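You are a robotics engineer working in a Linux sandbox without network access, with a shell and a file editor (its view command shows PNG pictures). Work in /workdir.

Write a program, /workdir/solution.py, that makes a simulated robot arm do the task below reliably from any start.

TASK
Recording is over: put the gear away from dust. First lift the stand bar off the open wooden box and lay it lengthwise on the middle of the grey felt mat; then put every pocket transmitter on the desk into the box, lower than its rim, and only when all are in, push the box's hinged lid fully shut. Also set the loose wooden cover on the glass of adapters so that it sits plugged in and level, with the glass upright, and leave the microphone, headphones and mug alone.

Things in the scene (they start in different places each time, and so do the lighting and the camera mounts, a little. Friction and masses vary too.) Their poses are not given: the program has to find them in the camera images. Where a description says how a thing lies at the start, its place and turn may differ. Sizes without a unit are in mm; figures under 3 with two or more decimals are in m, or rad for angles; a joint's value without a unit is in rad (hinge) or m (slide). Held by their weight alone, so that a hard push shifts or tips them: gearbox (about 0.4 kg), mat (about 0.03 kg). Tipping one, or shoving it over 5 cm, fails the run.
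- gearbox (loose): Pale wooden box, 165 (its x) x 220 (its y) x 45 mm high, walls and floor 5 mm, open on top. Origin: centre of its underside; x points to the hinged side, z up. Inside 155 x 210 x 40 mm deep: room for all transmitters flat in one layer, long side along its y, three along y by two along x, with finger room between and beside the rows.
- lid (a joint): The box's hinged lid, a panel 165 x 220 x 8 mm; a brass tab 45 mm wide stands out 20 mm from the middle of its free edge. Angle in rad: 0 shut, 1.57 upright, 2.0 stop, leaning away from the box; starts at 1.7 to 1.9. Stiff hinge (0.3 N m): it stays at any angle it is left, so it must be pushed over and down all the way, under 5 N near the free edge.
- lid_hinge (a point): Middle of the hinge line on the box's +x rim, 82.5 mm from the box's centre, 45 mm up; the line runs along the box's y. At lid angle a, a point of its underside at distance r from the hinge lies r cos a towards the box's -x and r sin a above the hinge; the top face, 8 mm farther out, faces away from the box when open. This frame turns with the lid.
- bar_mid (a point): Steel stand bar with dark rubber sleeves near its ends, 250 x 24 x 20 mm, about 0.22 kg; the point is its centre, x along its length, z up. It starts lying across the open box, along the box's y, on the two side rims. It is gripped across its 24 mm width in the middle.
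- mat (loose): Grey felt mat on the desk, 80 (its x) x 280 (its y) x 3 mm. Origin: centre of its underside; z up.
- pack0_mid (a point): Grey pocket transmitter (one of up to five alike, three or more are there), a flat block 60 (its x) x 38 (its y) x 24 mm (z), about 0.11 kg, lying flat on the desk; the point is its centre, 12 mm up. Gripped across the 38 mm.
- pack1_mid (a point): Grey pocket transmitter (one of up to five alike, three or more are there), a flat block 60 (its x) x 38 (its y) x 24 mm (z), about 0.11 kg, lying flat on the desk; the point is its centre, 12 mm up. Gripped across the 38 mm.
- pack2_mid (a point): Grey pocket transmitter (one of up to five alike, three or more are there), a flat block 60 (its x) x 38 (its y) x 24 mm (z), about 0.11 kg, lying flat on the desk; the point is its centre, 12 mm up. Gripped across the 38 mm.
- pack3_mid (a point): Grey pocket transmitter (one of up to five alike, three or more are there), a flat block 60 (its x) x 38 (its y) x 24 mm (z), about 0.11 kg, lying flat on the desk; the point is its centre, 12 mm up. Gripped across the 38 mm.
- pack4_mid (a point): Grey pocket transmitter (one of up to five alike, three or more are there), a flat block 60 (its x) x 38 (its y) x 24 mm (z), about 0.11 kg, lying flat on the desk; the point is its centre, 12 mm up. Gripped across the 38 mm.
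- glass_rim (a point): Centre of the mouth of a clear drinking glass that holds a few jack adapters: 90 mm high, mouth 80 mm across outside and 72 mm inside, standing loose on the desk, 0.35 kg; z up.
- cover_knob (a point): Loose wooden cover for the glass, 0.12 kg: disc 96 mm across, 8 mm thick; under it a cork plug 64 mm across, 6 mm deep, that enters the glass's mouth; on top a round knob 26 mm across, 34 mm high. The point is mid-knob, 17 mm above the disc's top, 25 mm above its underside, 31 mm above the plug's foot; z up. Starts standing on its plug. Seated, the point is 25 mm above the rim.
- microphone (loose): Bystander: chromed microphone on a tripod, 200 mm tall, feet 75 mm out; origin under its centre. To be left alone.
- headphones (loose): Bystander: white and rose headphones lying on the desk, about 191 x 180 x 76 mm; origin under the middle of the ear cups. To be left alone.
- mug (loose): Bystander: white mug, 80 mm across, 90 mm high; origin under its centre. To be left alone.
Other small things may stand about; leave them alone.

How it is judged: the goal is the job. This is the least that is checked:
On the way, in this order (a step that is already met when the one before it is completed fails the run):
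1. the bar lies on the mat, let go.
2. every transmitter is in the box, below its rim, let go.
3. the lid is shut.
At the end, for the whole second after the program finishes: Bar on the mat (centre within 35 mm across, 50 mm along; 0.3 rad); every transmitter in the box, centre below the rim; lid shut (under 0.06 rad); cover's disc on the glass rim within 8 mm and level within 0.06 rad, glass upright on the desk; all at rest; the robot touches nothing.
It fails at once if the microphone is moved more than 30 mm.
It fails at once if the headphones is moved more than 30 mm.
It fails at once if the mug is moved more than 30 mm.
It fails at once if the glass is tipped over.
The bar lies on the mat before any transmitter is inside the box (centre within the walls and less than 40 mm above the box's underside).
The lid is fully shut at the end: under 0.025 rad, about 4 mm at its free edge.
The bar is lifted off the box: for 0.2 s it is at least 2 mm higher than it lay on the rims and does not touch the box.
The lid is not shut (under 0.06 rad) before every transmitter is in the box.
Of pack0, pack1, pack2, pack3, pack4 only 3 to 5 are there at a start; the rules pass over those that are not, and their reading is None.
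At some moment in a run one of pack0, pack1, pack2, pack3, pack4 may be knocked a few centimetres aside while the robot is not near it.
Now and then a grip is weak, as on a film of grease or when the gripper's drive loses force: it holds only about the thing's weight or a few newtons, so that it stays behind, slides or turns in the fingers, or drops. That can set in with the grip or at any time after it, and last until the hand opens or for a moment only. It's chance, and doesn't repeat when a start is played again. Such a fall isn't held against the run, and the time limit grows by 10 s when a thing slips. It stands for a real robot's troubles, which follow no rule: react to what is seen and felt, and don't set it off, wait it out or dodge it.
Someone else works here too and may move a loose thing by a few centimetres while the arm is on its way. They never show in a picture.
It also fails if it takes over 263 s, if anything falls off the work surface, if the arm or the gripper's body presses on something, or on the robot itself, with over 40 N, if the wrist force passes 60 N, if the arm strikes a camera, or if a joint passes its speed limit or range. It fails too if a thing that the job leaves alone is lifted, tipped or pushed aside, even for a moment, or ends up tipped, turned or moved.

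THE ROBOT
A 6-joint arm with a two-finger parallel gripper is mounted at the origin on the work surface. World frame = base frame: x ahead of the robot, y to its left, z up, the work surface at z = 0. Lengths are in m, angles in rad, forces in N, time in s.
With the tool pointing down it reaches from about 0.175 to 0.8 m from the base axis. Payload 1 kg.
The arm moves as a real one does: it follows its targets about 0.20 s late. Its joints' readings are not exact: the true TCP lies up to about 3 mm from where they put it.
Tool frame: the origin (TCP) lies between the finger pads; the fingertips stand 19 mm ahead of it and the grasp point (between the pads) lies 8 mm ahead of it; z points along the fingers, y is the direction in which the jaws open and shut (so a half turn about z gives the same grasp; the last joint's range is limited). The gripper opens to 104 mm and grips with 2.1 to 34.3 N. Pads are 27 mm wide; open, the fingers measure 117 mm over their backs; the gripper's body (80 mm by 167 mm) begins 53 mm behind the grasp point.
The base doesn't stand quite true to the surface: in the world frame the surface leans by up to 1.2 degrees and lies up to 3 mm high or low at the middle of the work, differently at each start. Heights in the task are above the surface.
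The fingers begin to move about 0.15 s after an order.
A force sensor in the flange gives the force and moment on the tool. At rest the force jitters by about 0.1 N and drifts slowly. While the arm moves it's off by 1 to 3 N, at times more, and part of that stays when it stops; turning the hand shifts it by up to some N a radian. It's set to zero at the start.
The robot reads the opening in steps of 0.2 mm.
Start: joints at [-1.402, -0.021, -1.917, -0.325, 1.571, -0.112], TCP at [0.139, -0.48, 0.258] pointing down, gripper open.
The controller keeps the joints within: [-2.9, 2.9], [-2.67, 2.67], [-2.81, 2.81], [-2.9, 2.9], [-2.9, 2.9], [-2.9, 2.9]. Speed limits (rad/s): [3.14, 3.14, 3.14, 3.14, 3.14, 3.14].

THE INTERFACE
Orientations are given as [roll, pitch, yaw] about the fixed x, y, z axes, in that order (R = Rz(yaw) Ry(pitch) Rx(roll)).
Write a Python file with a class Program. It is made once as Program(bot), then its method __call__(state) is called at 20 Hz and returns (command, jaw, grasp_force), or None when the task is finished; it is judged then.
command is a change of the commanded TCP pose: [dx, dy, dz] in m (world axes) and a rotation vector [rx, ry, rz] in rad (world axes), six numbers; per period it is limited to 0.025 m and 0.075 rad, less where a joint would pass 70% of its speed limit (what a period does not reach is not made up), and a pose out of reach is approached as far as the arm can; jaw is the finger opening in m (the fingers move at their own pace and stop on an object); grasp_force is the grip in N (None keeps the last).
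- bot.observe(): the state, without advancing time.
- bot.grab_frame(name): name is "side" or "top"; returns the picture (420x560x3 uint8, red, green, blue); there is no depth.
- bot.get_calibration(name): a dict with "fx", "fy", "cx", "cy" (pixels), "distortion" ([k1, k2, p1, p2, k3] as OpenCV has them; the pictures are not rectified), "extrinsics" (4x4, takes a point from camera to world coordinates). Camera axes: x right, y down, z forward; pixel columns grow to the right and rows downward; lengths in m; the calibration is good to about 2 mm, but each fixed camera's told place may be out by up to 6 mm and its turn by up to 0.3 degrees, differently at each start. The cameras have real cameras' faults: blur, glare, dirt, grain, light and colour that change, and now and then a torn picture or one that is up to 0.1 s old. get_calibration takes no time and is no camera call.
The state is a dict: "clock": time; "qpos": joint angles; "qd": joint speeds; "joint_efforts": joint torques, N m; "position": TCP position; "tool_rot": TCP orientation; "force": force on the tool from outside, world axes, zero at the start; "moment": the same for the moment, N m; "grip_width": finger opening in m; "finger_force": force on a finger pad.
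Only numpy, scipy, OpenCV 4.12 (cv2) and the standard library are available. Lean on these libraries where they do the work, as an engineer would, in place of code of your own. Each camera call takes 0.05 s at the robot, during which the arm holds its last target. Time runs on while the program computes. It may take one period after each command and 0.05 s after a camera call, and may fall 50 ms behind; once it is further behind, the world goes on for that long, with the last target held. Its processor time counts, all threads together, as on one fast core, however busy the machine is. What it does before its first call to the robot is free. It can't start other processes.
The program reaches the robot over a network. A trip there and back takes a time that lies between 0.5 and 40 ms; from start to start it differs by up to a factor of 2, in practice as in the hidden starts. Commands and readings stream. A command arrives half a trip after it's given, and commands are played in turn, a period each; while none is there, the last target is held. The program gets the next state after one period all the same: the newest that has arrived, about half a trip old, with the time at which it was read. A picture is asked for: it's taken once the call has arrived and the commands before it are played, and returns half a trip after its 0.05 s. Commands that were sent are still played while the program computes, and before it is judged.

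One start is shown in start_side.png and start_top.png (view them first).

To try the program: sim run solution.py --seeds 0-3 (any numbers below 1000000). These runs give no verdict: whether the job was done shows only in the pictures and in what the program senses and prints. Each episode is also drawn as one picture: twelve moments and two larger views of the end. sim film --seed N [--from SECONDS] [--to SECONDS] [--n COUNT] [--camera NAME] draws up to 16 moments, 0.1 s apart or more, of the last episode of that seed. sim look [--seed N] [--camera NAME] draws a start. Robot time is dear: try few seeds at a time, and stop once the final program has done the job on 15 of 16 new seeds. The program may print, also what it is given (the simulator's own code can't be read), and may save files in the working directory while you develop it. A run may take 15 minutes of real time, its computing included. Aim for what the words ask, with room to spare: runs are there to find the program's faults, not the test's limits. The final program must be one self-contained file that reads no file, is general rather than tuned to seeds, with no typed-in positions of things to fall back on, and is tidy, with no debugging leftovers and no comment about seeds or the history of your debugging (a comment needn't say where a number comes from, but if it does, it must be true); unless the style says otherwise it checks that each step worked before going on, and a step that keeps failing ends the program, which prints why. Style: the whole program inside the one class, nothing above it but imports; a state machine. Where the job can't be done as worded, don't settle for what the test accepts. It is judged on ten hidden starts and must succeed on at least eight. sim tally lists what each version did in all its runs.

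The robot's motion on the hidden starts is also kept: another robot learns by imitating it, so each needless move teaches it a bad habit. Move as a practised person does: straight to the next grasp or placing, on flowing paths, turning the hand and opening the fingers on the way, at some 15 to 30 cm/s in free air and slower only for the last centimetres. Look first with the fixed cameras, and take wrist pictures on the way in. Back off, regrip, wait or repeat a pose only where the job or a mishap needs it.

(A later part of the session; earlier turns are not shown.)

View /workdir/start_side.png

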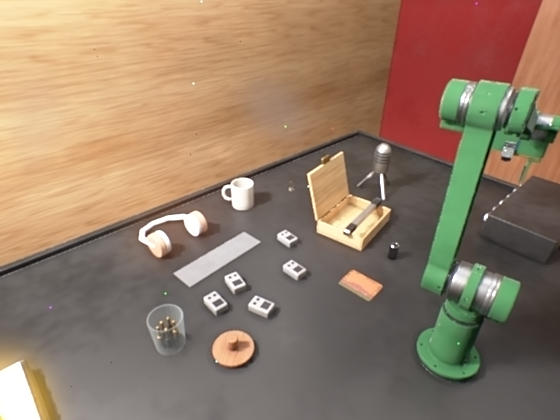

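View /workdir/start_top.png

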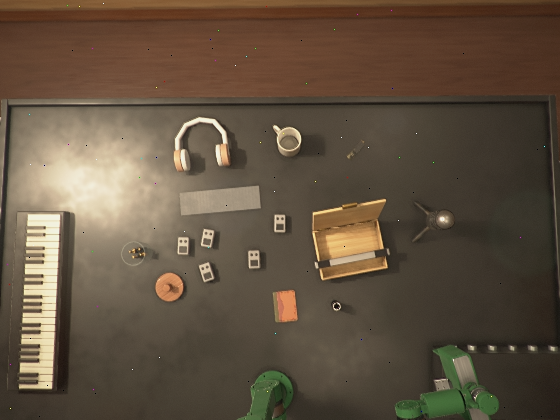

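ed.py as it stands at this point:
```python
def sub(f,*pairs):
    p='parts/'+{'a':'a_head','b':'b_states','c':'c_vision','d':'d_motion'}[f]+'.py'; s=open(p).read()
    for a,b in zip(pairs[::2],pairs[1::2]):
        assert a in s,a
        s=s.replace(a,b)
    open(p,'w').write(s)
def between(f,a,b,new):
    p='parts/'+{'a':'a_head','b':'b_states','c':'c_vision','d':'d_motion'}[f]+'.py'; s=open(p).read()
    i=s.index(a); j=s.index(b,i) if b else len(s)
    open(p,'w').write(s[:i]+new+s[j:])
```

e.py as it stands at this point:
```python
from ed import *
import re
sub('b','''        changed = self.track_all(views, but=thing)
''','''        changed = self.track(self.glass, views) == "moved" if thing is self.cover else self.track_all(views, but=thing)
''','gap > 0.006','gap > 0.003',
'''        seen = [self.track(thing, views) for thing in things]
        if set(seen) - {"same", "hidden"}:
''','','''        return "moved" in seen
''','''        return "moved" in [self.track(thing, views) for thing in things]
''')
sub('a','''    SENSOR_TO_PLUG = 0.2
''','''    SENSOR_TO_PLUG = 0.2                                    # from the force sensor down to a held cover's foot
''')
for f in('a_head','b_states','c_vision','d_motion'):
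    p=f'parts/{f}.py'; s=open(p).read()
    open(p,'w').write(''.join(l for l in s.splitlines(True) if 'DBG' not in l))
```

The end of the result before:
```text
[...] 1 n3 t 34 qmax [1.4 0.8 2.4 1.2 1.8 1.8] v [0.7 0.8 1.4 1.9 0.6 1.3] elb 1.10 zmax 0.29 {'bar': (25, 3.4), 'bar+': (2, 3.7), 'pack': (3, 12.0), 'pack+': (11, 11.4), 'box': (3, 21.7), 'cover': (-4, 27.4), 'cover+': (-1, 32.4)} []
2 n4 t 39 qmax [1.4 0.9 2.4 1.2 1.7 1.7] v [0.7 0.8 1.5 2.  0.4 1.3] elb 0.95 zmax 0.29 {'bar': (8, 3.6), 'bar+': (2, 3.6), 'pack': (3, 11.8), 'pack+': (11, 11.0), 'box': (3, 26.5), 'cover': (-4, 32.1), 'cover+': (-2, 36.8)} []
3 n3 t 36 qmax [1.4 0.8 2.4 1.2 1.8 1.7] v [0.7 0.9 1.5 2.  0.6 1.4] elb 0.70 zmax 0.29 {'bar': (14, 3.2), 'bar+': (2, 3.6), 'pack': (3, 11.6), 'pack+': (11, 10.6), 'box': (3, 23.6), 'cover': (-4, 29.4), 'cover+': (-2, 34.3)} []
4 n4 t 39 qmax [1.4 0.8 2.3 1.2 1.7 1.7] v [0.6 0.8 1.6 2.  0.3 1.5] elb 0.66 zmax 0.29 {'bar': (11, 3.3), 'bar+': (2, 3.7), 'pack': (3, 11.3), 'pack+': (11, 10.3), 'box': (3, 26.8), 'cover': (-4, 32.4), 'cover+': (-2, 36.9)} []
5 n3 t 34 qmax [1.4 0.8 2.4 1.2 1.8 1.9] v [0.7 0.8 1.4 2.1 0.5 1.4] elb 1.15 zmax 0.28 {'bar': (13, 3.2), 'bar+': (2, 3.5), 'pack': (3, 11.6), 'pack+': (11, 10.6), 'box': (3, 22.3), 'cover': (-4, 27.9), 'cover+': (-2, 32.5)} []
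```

```bash
cd /workdir && for n in 212 236 585 630 944 1046 1122 1152; do sed -n ${n}p solution.py; done
```

```text
        thing.pos[2] = {"bar": self.mat.size[2], "pack": self.WALL, "cover": self.glass.size[2] - self.PLUG_DEPTH}[thing.kind]
            outcome = yield from self.travel(swing[0] if len(swing) else push[0], 0.06, min(opening, self.WIDEST), check)
                                   for name, rows in model.items()) / sum(map(len, model.values())) for model in models])
        shift = offsets[best] + np.clip(0.25 * (after - before) / np.maximum(2 * peak - before - after, 1e-6), -0.3, 0.3)
        for middle, reach, across in ((length / 2, length, width), (length + 0.01, 0.02, 0.045)):      # lid and tab, padded
        """The plainest grasp that leaves room; options are (cost, turn, lean, shift in the tool frame, width, opening)."""
                position = self.mat.pos + mat_axes @ [across, along, self.mat.size[2] + np.sin(lean) * self.bar.size[1] / 2]
            return np.zeros((0, 6)), np.array([self.lid_pose((lid + 0.1) * (1 - s), 0, self.LID_OPENING) for s in shares])
```

```bash
cd /workdir && export OMP_NUM_THREADS=1 OPENBLAS_NUM_THREADS=1 && cat > e.py <<'E'
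from ed import *
sub('b','''        thing.pos[2] = {"bar": self.mat.size[2], "pack": self.WALL, "cover": self.glass.size[2] - self.PLUG_DEPTH}[thing.kind]
        thing.pitch = 0.0
''','''        levels = {"bar": self.mat.size[2], "pack": self.WALL, "cover": self.glass.size[2] - self.PLUG_DEPTH}
        thing.pos[2], thing.pitch = levels[thing.kind], 0.0
''','''            outcome = yield from self.travel(swing[0] if len(swing) else push[0], 0.06, min(opening, self.WIDEST), check)
''','''            start = swing[0] if len(swing) else push[0]
            outcome = yield from self.travel(start, 0.06, min(opening, self.WIDEST), check)
''')
sub('c','''/ sum(map(len, model.values())) for model in models])''','''/ sum(map(len, model.values()))
                               for model in models])''',
'''        shift = offsets[best] + np.clip(0.25 * (after - before) / np.maximum(2 * peak - before - after, 1e-6), -0.3, 0.3)
''','''        vertex = 0.25 * (after - before) / np.maximum(2 * peak - before - after, 1e-6)
        shift = offsets[best] + np.clip(vertex, -0.3, 0.3)
''')
sub('d','''0.045)):      # lid and tab, padded''','''0.045)):  # lid and tab, padded''',
'''"""The plainest grasp that leaves room; options are (cost, turn, lean, shift in the tool frame, width, opening)."""''','''"""The plainest grasp that leaves room; options are (cost, turn, lean, sideways shift, width, opening)."""''',
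'''                position = self.mat.pos + mat_axes @ [across, along, self.mat.size[2] + np.sin(lean) * self.bar.size[1] / 2]
''','''                height = self.mat.size[2] + np.sin(lean) * self.bar.size[1] / 2
                position = self.mat.pos + mat_axes @ [across, along, height]
''','''            return np.zeros((0, 6)), np.array([self.lid_pose((lid + 0.1) * (1 - s), 0, self.LID_OPENING) for s in shares])
''','''            push = [self.lid_pose((lid + 0.1) * (1 - share), 0, self.LID_OPENING) for share in shares]
            return np.zeros((0, 6)), np.array(push)
''')
E
python3 e.py; cat parts/*.py > solution.py; python3 -m pyflakes solution.py; sim run solution.py --seeds 200-203
```

```text
seed 200: ran (57.81 s, 0.94 s of it while the program computed)
  peaks (forces smoothed over 0.04 s; joint_speed as a share of its limit): {'wrist_N': 10.63, 'joint_speed': 0.54}
  printed:
    Done after 56.2 s with 5 transmitters in the box.
seed 201: ran (40.44 s, 0.64 s of it while the program computed)
  peaks (forces smoothed over 0.04 s; joint_speed as a share of its limit): {'wrist_N': 10.46, 'joint_speed': 0.57}; upsets: ['pack3 knocked at 12.5 s']
  printed:
    Done after 38.8 s with 3 transmitters in the box.
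seed 202: ran (49.13 s, 0.79 s of it while the program computed)
  peaks (forces smoothed over 0.04 s; joint_speed as a share of its limit): {'wrist_N': 8.93, 'joint_speed': 0.54}; upsets: ['pack0 knocked at 34.7 s']
  printed:
    Done after 47.5 s with 4 transmitters in the box.
seed 203: ran (58.66 s, 1.27 s of it while the program computed)
  peaks (forces smoothed over 0.04 s; joint_speed as a share of its limit): {'wrist_N': 14.82, 'joint_speed': 0.54}; upsets: ['mat was moved 23 mm at 5.2 s', 'pack4 knocked at 15.5 s']
  printed:
    17.4 s, pack: it slipped out of the fingers
    Done after 57.1 s with 5 transmitters in the box.
seed 200 drawn, picture: /workdir/pics/film_69_200.png
seed 201 drawn, picture: /workdir/pics/film_69_201.png
seed 202 drawn, picture: /workdir/pics/film_69_202.png
seed 203 drawn, picture: /workdir/pics/film_69_203.png
4 run
```

```bash
cd /workdir && cat > ends.py <<'E'
import sys,cv2,numpy as np,glob
ims=[cv2.imread(sorted(glob.glob(f'pics/film_*_{s}.png'),key=lambda p:int(p.split('_')[1]))[-1])[675:] for s in sys.argv[1:]]
cv2.imwrite('pics/s.png',np.vstack(ims))
E
python3 ends.py 200 201 202 203
```

View /workdir/pics/s.png

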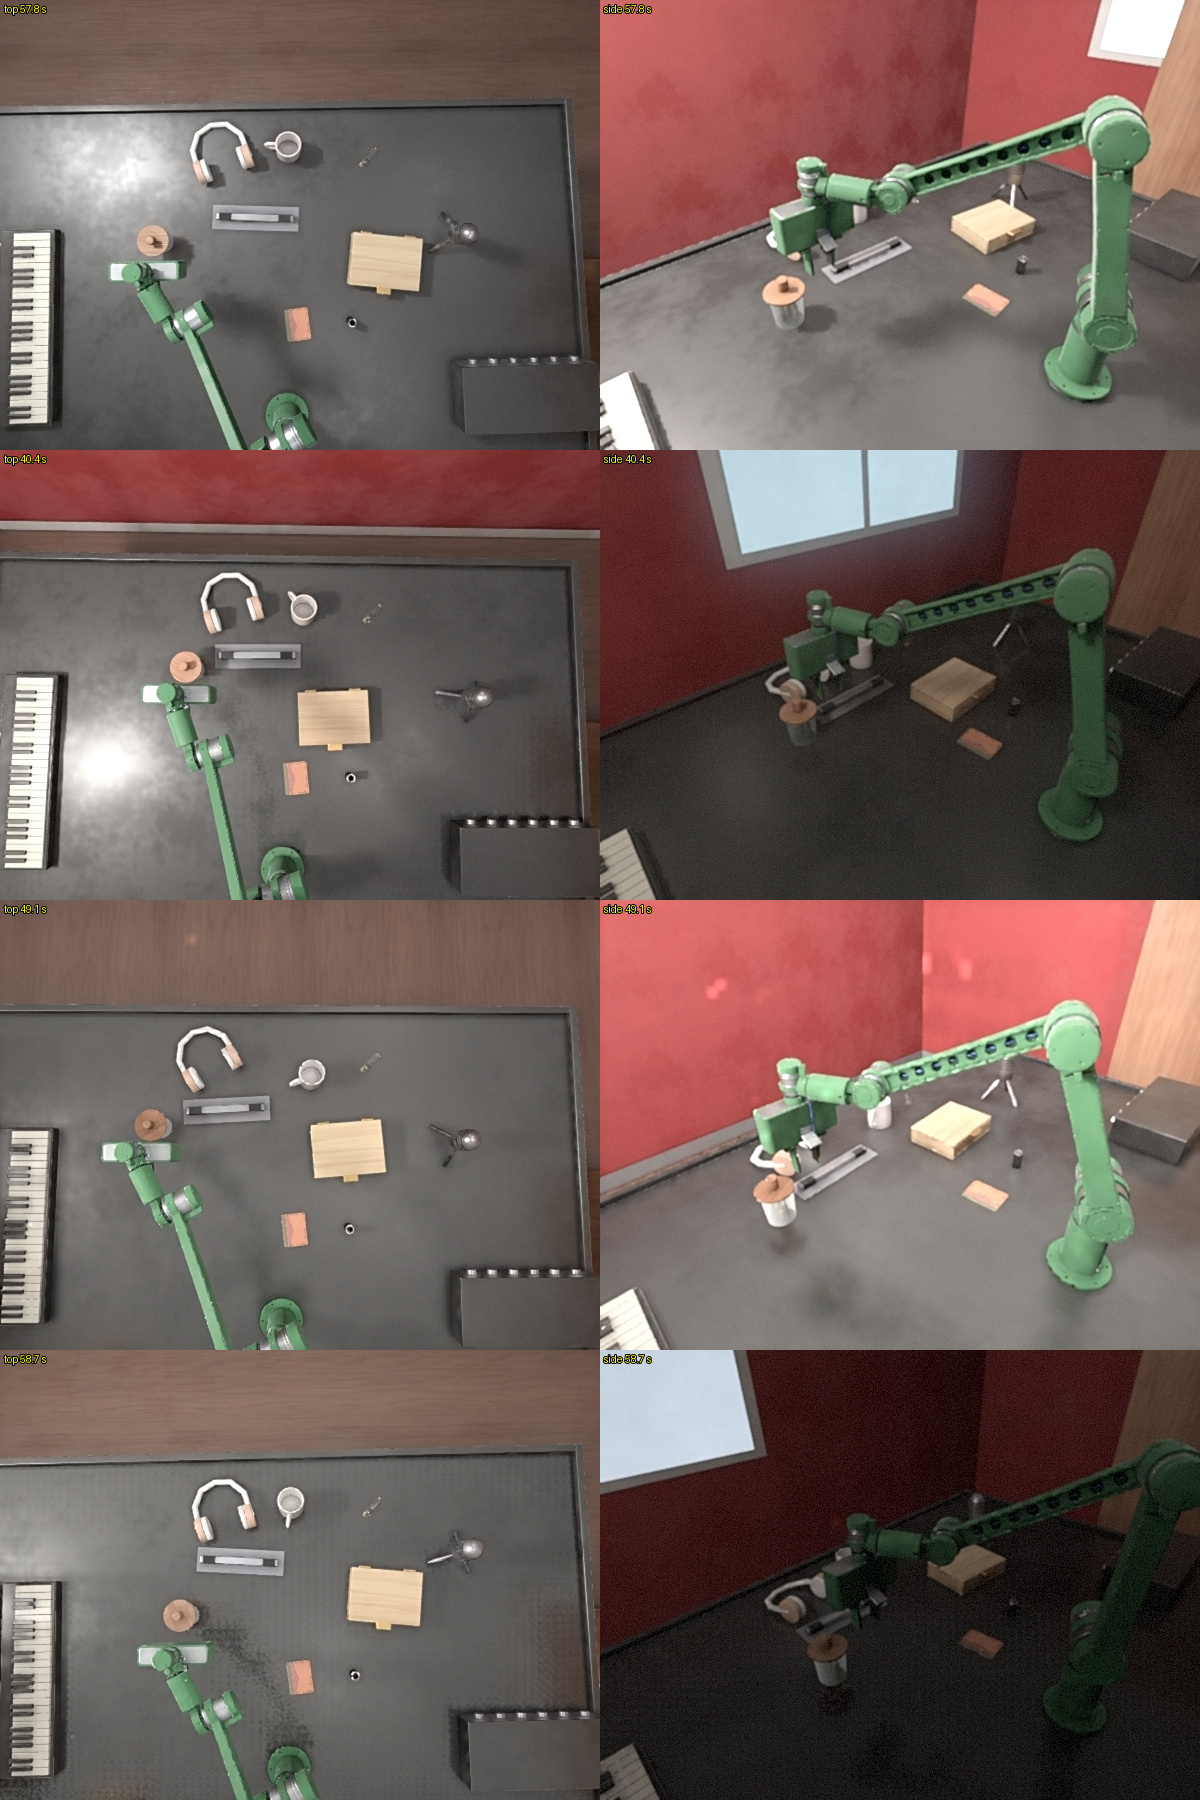

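```bash
cd /workdir && sim run solution.py --seeds 204-207 && python3 ends.py 204 205 206 207
```

View /workdir/pics/s.png

```text
seed 204: ran (46.9 s, 0.84 s of it while the program computed)
  peaks (forces smoothed over 0.04 s; joint_speed as a share of its limit): {'wrist_N': 10.6, 'joint_speed': 0.53}; upsets: ['pack0 knocked at 24.7 s']
  printed:
    Done after 45.3 s with 4 transmitters in the box.
seed 205: ran (54.88 s, 1.12 s of it while the program computed)
  peaks (forces smoothed over 0.04 s; joint_speed as a share of its limit): {'wrist_N': 9.39, 'joint_speed': 0.57}; upsets: ['mat was moved 21 mm at 5.2 s', 'pack0 knocked at 12.6 s']
  printed:
    Done after 53.3 s with 5 transmitters in the box.
seed 206: ran (49.68 s, 0.81 s of it while the program computed)
  peaks (forces smoothed over 0.04 s; joint_speed as a share of its limit): {'wrist_N': 11.54, 'joint_speed': 0.51}; upsets: ['mat was moved 22 mm at 4.9 s']
  printed:
    Done after 48.1 s with 4 transmitters in the box.
seed 207: ran (48.39 s, 0.9 s of it while the program computed)
  peaks (forces smoothed over 0.04 s; joint_speed as a share of its limit): {'wrist_N': 9.16, 'joint_speed': 0.57}; upsets: ['mat was moved 16 mm at 5.1 s', 'pack3 knocked at 43.1 s']
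  printed:
    Done after 46.8 s with 4 transmitters in the box.
seed 204 drawn, picture: /workdir/pics/film_73_204.png
seed 205 drawn, picture: /workdir/pics/film_73_205.png
seed 206 drawn, picture: /workdir/pics/film_73_206.png
seed 207 drawn, picture: /workdir/pics/film_73_207.png
4 run
```

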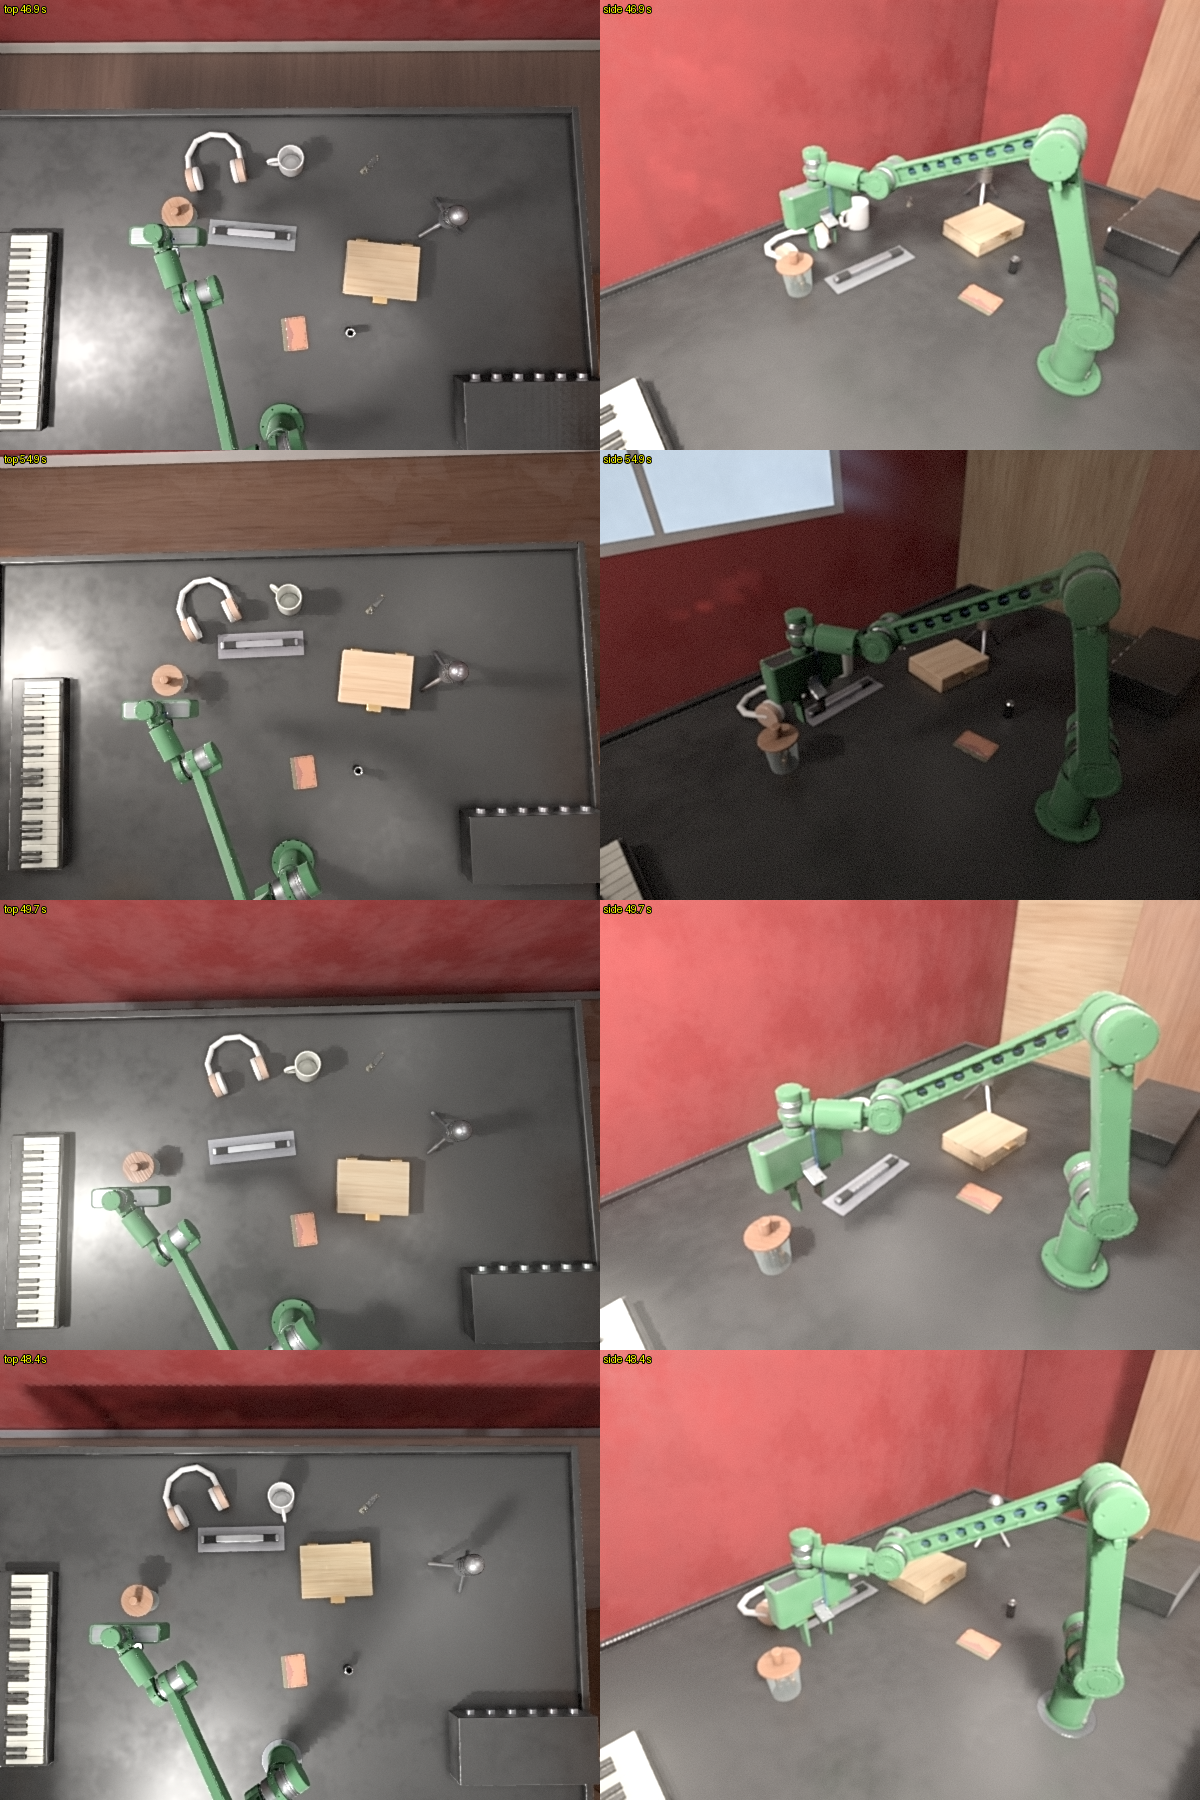

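```bash
cd /workdir && sim run solution.py --seeds 208-211 && python3 ends.py 208 209 210 211
```

View /workdir/pics/s.png

```text
seed 208: ran (38.48 s, 0.48 s of it while the program computed)
  peaks (forces smoothed over 0.04 s; joint_speed as a share of its limit): {'wrist_N': 9.6, 'joint_speed': 0.56}; upsets: ['pack0 knocked at 31.0 s']
  printed:
    Done after 36.9 s with 3 transmitters in the box.
seed 209: ran (58.44 s, 1.09 s of it while the program computed)
  peaks (forces smoothed over 0.04 s; joint_speed as a share of its limit): {'wrist_N': 11.58, 'joint_speed': 0.54}
  printed:
    Done after 56.8 s with 5 transmitters in the box.
seed 210: ran (56.82 s, 1.15 s of it while the program computed)
  peaks (forces smoothed over 0.04 s; joint_speed as a share of its limit): {'wrist_N': 9.67, 'joint_speed': 0.5}; upsets: ['mat was moved 23 mm at 5.0 s', 'pack1 knocked at 42.6 s']
  printed:
    Done after 55.2 s with 5 transmitters in the box.
seed 211: ran (47.48 s, 0.83 s of it while the program computed)
  peaks (forces smoothed over 0.04 s; joint_speed as a share of its limit): {'wrist_N': 9.68, 'joint_speed': 0.54}; upsets: ['mat was moved 22 mm at 4.9 s', 'pack4 knocked at 26.6 s']
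  printed:
    Done after 45.9 s with 4 transmitters in the box.
seed 208 drawn, picture: /workdir/pics/film_77_208.png
seed 209 drawn, picture: /workdir/pics/film_77_209.png
seed 210 drawn, picture: /workdir/pics/film_77_210.png
seed 211 drawn, picture: /workdir/pics/film_77_211.png
4 run
```

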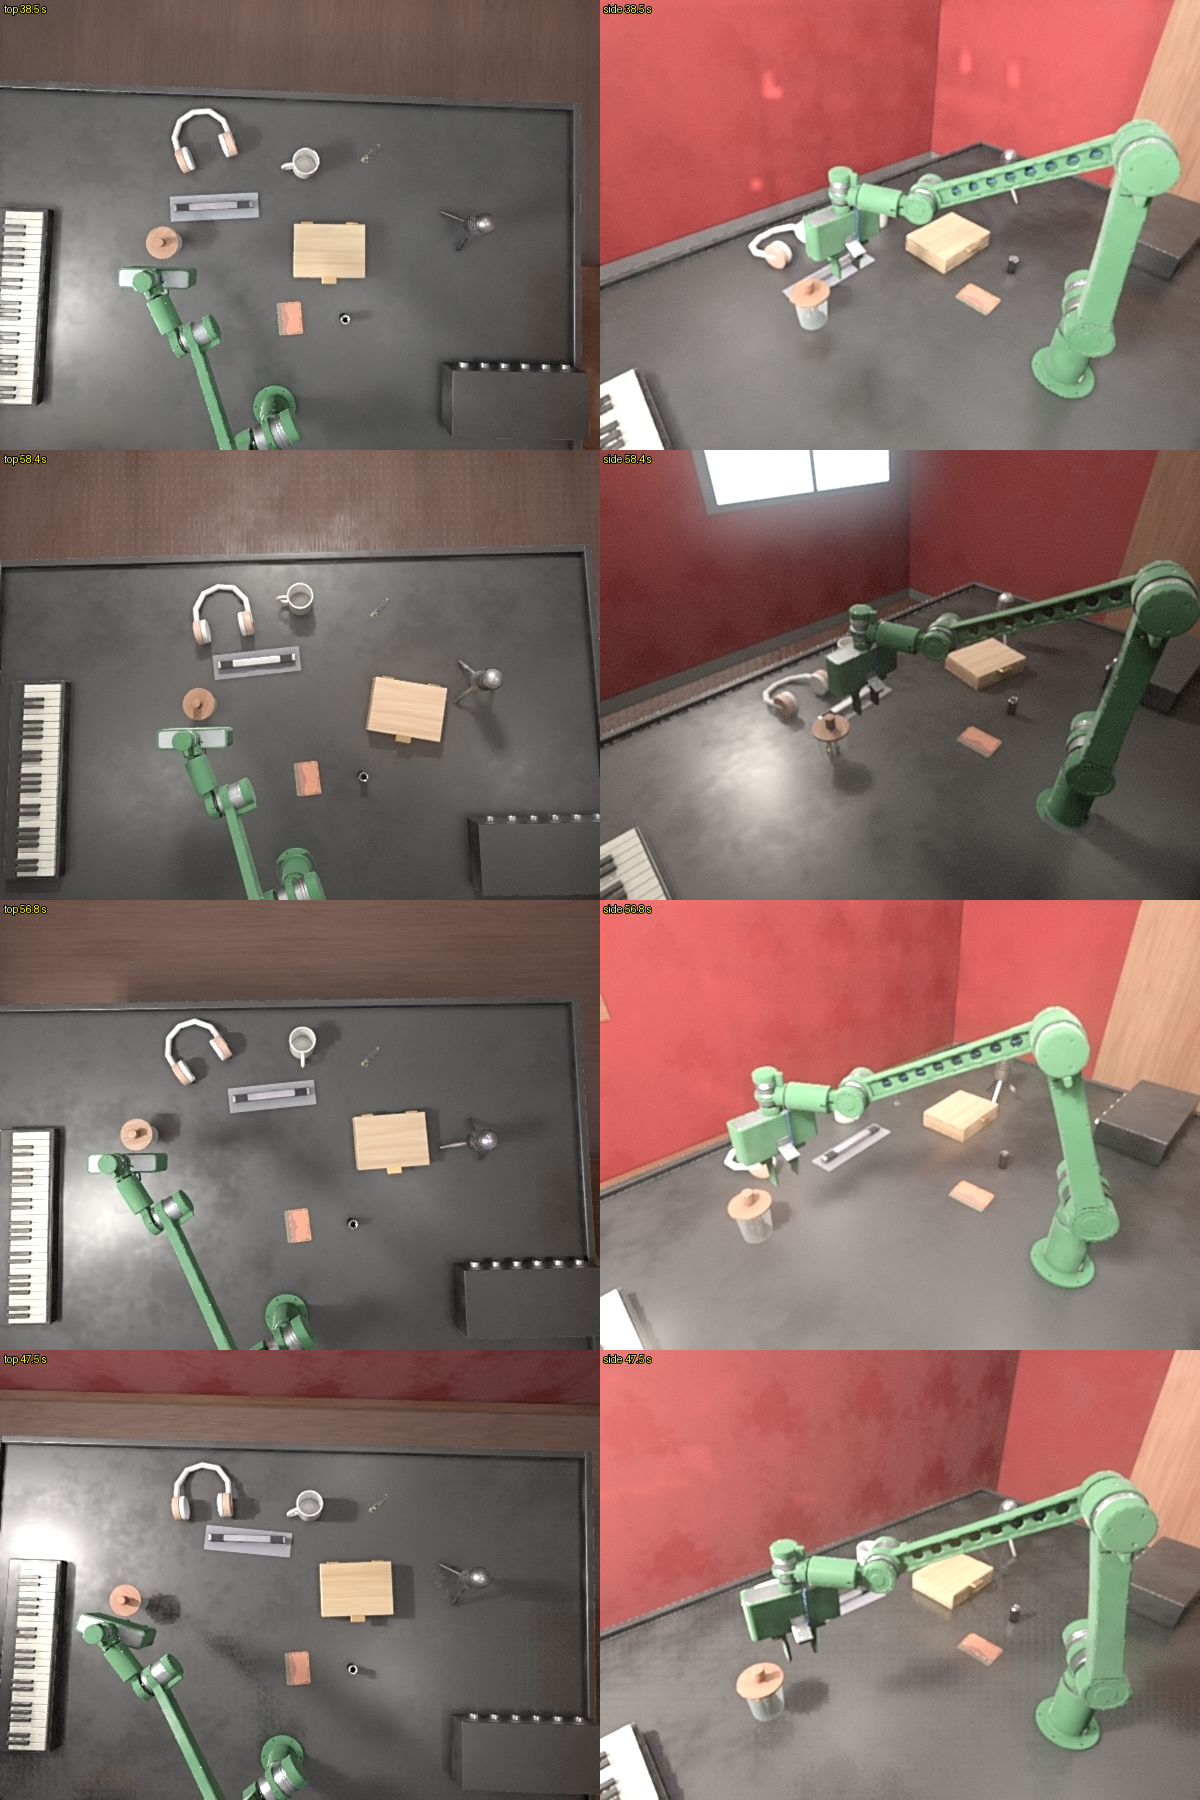

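```bash
cd /workdir && sim run solution.py --seeds 212-215 && python3 ends.py 212 213 214 215; sim tally
```

View /workdir/pics/s.png

```text
seed 212: ran (55.44 s, 1.48 s of it while the program computed)
  peaks (forces smoothed over 0.04 s; joint_speed as a share of its limit): {'wrist_N': 10.16, 'joint_speed': 0.53}
  printed:
    10.5 s, pack: it slipped out of the fingers
    Done after 53.9 s with 5 transmitters in the box.
seed 213: ran (46.48 s, 0.91 s of it while the program computed)
  peaks (forces smoothed over 0.04 s; joint_speed as a share of its limit): {'wrist_N': 9.03, 'joint_speed': 0.55}
  printed:
    Done after 44.9 s with 4 transmitters in the box.
seed 214: ran (57.92 s, 1.32 s of it while the program computed)
  peaks (forces smoothed over 0.04 s; joint_speed as a share of its limit): {'wrist_N': 12.15, 'joint_speed': 0.45}; upsets: ['mat was moved 24 mm at 5.2 s', 'pack4 knocked at 22.4 s']
  printed:
    Done after 56.4 s with 5 transmitters in the box.
seed 215: ran (42.31 s, 0.78 s of it while the program computed)
  peaks (forces smoothed over 0.04 s; joint_speed as a share of its limit): {'wrist_N': 9.82, 'joint_speed': 0.46}; upsets: ['mat was moved 25 mm at 4.6 s']
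  printed:
    Done after 40.7 s with 3 transmitters in the box.
seed 212 drawn, picture: /workdir/pics/film_81_212.png
seed 213 drawn, picture: /workdir/pics/film_81_213.png
seed 214 drawn, picture: /workdir/pics/film_81_214.png
seed 215 drawn, picture: /workdir/pics/film_81_215.png
4 run
version 1, grab.py: 2 runs, on seeds 0-1; peak wrist force 0 N, highest fall 0 mm, largest shift of a thing to be left alone 0 mm
version 2, grab.py: 22 runs, on seeds 2-23; peak wrist force 0 N, highest fall 0 mm, largest shift of a thing to be left alone 0 mm
version 3, probe.py: 1 runs, on seeds 3; peak wrist force 1 N, highest fall 0 mm, largest shift of a thing to be left alone 0 mm
version 4, dev.py: 1 runs, on seeds 3; peak wrist force 3 N, highest fall 0 mm, largest shift of a thing to be left alone 0 mm
version 5, dev.py: 1 runs, on seeds 3; peak wrist force 35 N, highest fall 0 mm, largest shift of a thing to be left alone 52 mm
version 6, dev.py: 2 runs, on seeds 3-4; peak wrist force 10 N, highest fall 0 mm, largest shift of a thing to be left alone 0 mm
version 7, dev.py: 4 runs, on seeds 5-8; peak wrist force 10 N, highest fall 0 mm, largest shift of a thing to be left alone 0 mm
version 8, grab.py: 24 runs, on seeds 100-123; peak wrist force 0 N, highest fall 0 mm, largest shift of a thing to be left alone 0 mm
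version 9, dev.py: 4 runs, on seeds 9-12; peak wrist force 10 N, highest fall 81 mm, largest shift of a thing to be left alone 0 mm
version 10, dev.py: 4 runs, on seeds 13-16; peak wrist force 10 N, highest fall 62 mm, largest shift of a thing to be left alone 0 mm
version 11, solution.py as it stands: 16 runs, on seeds 200-215; peak wrist force 15 N, highest fall 5 mm, largest shift of a thing to be left alone 0 mm
```

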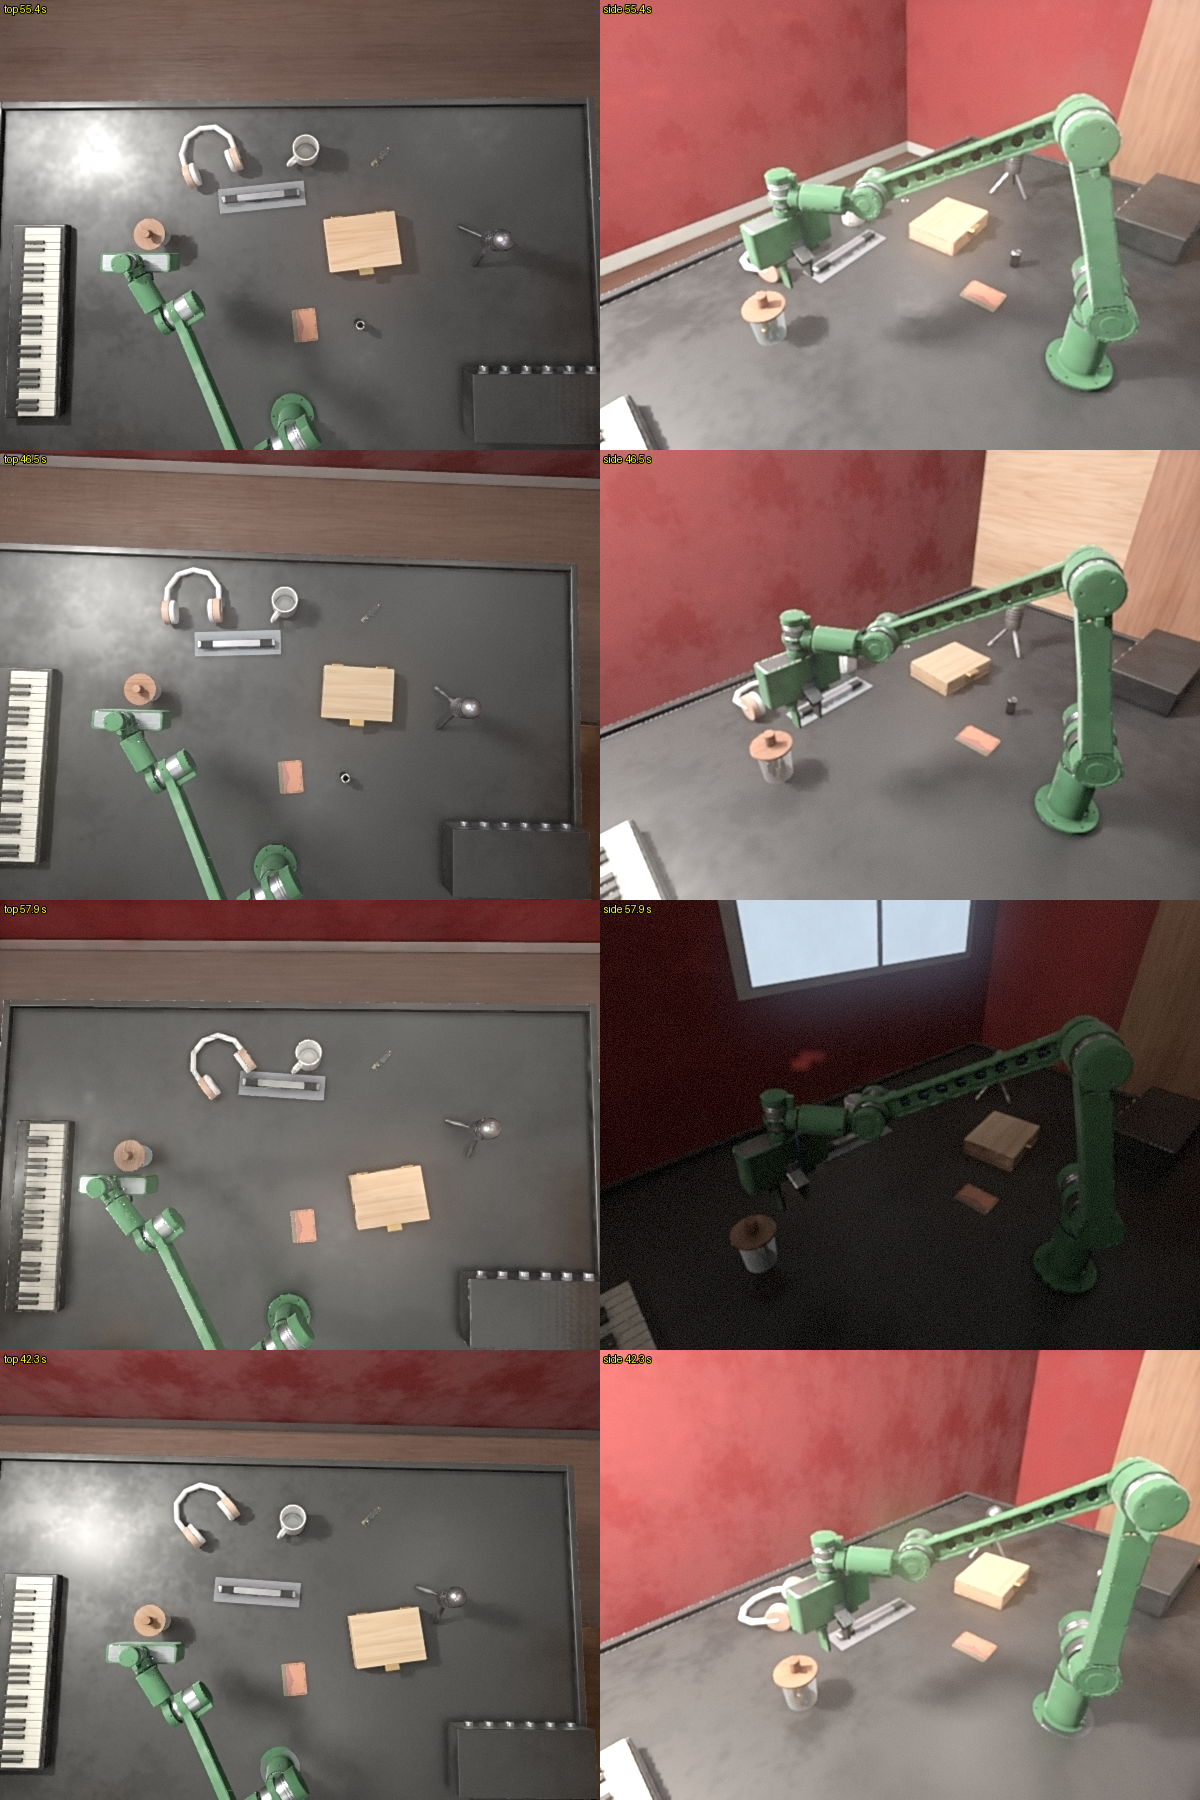

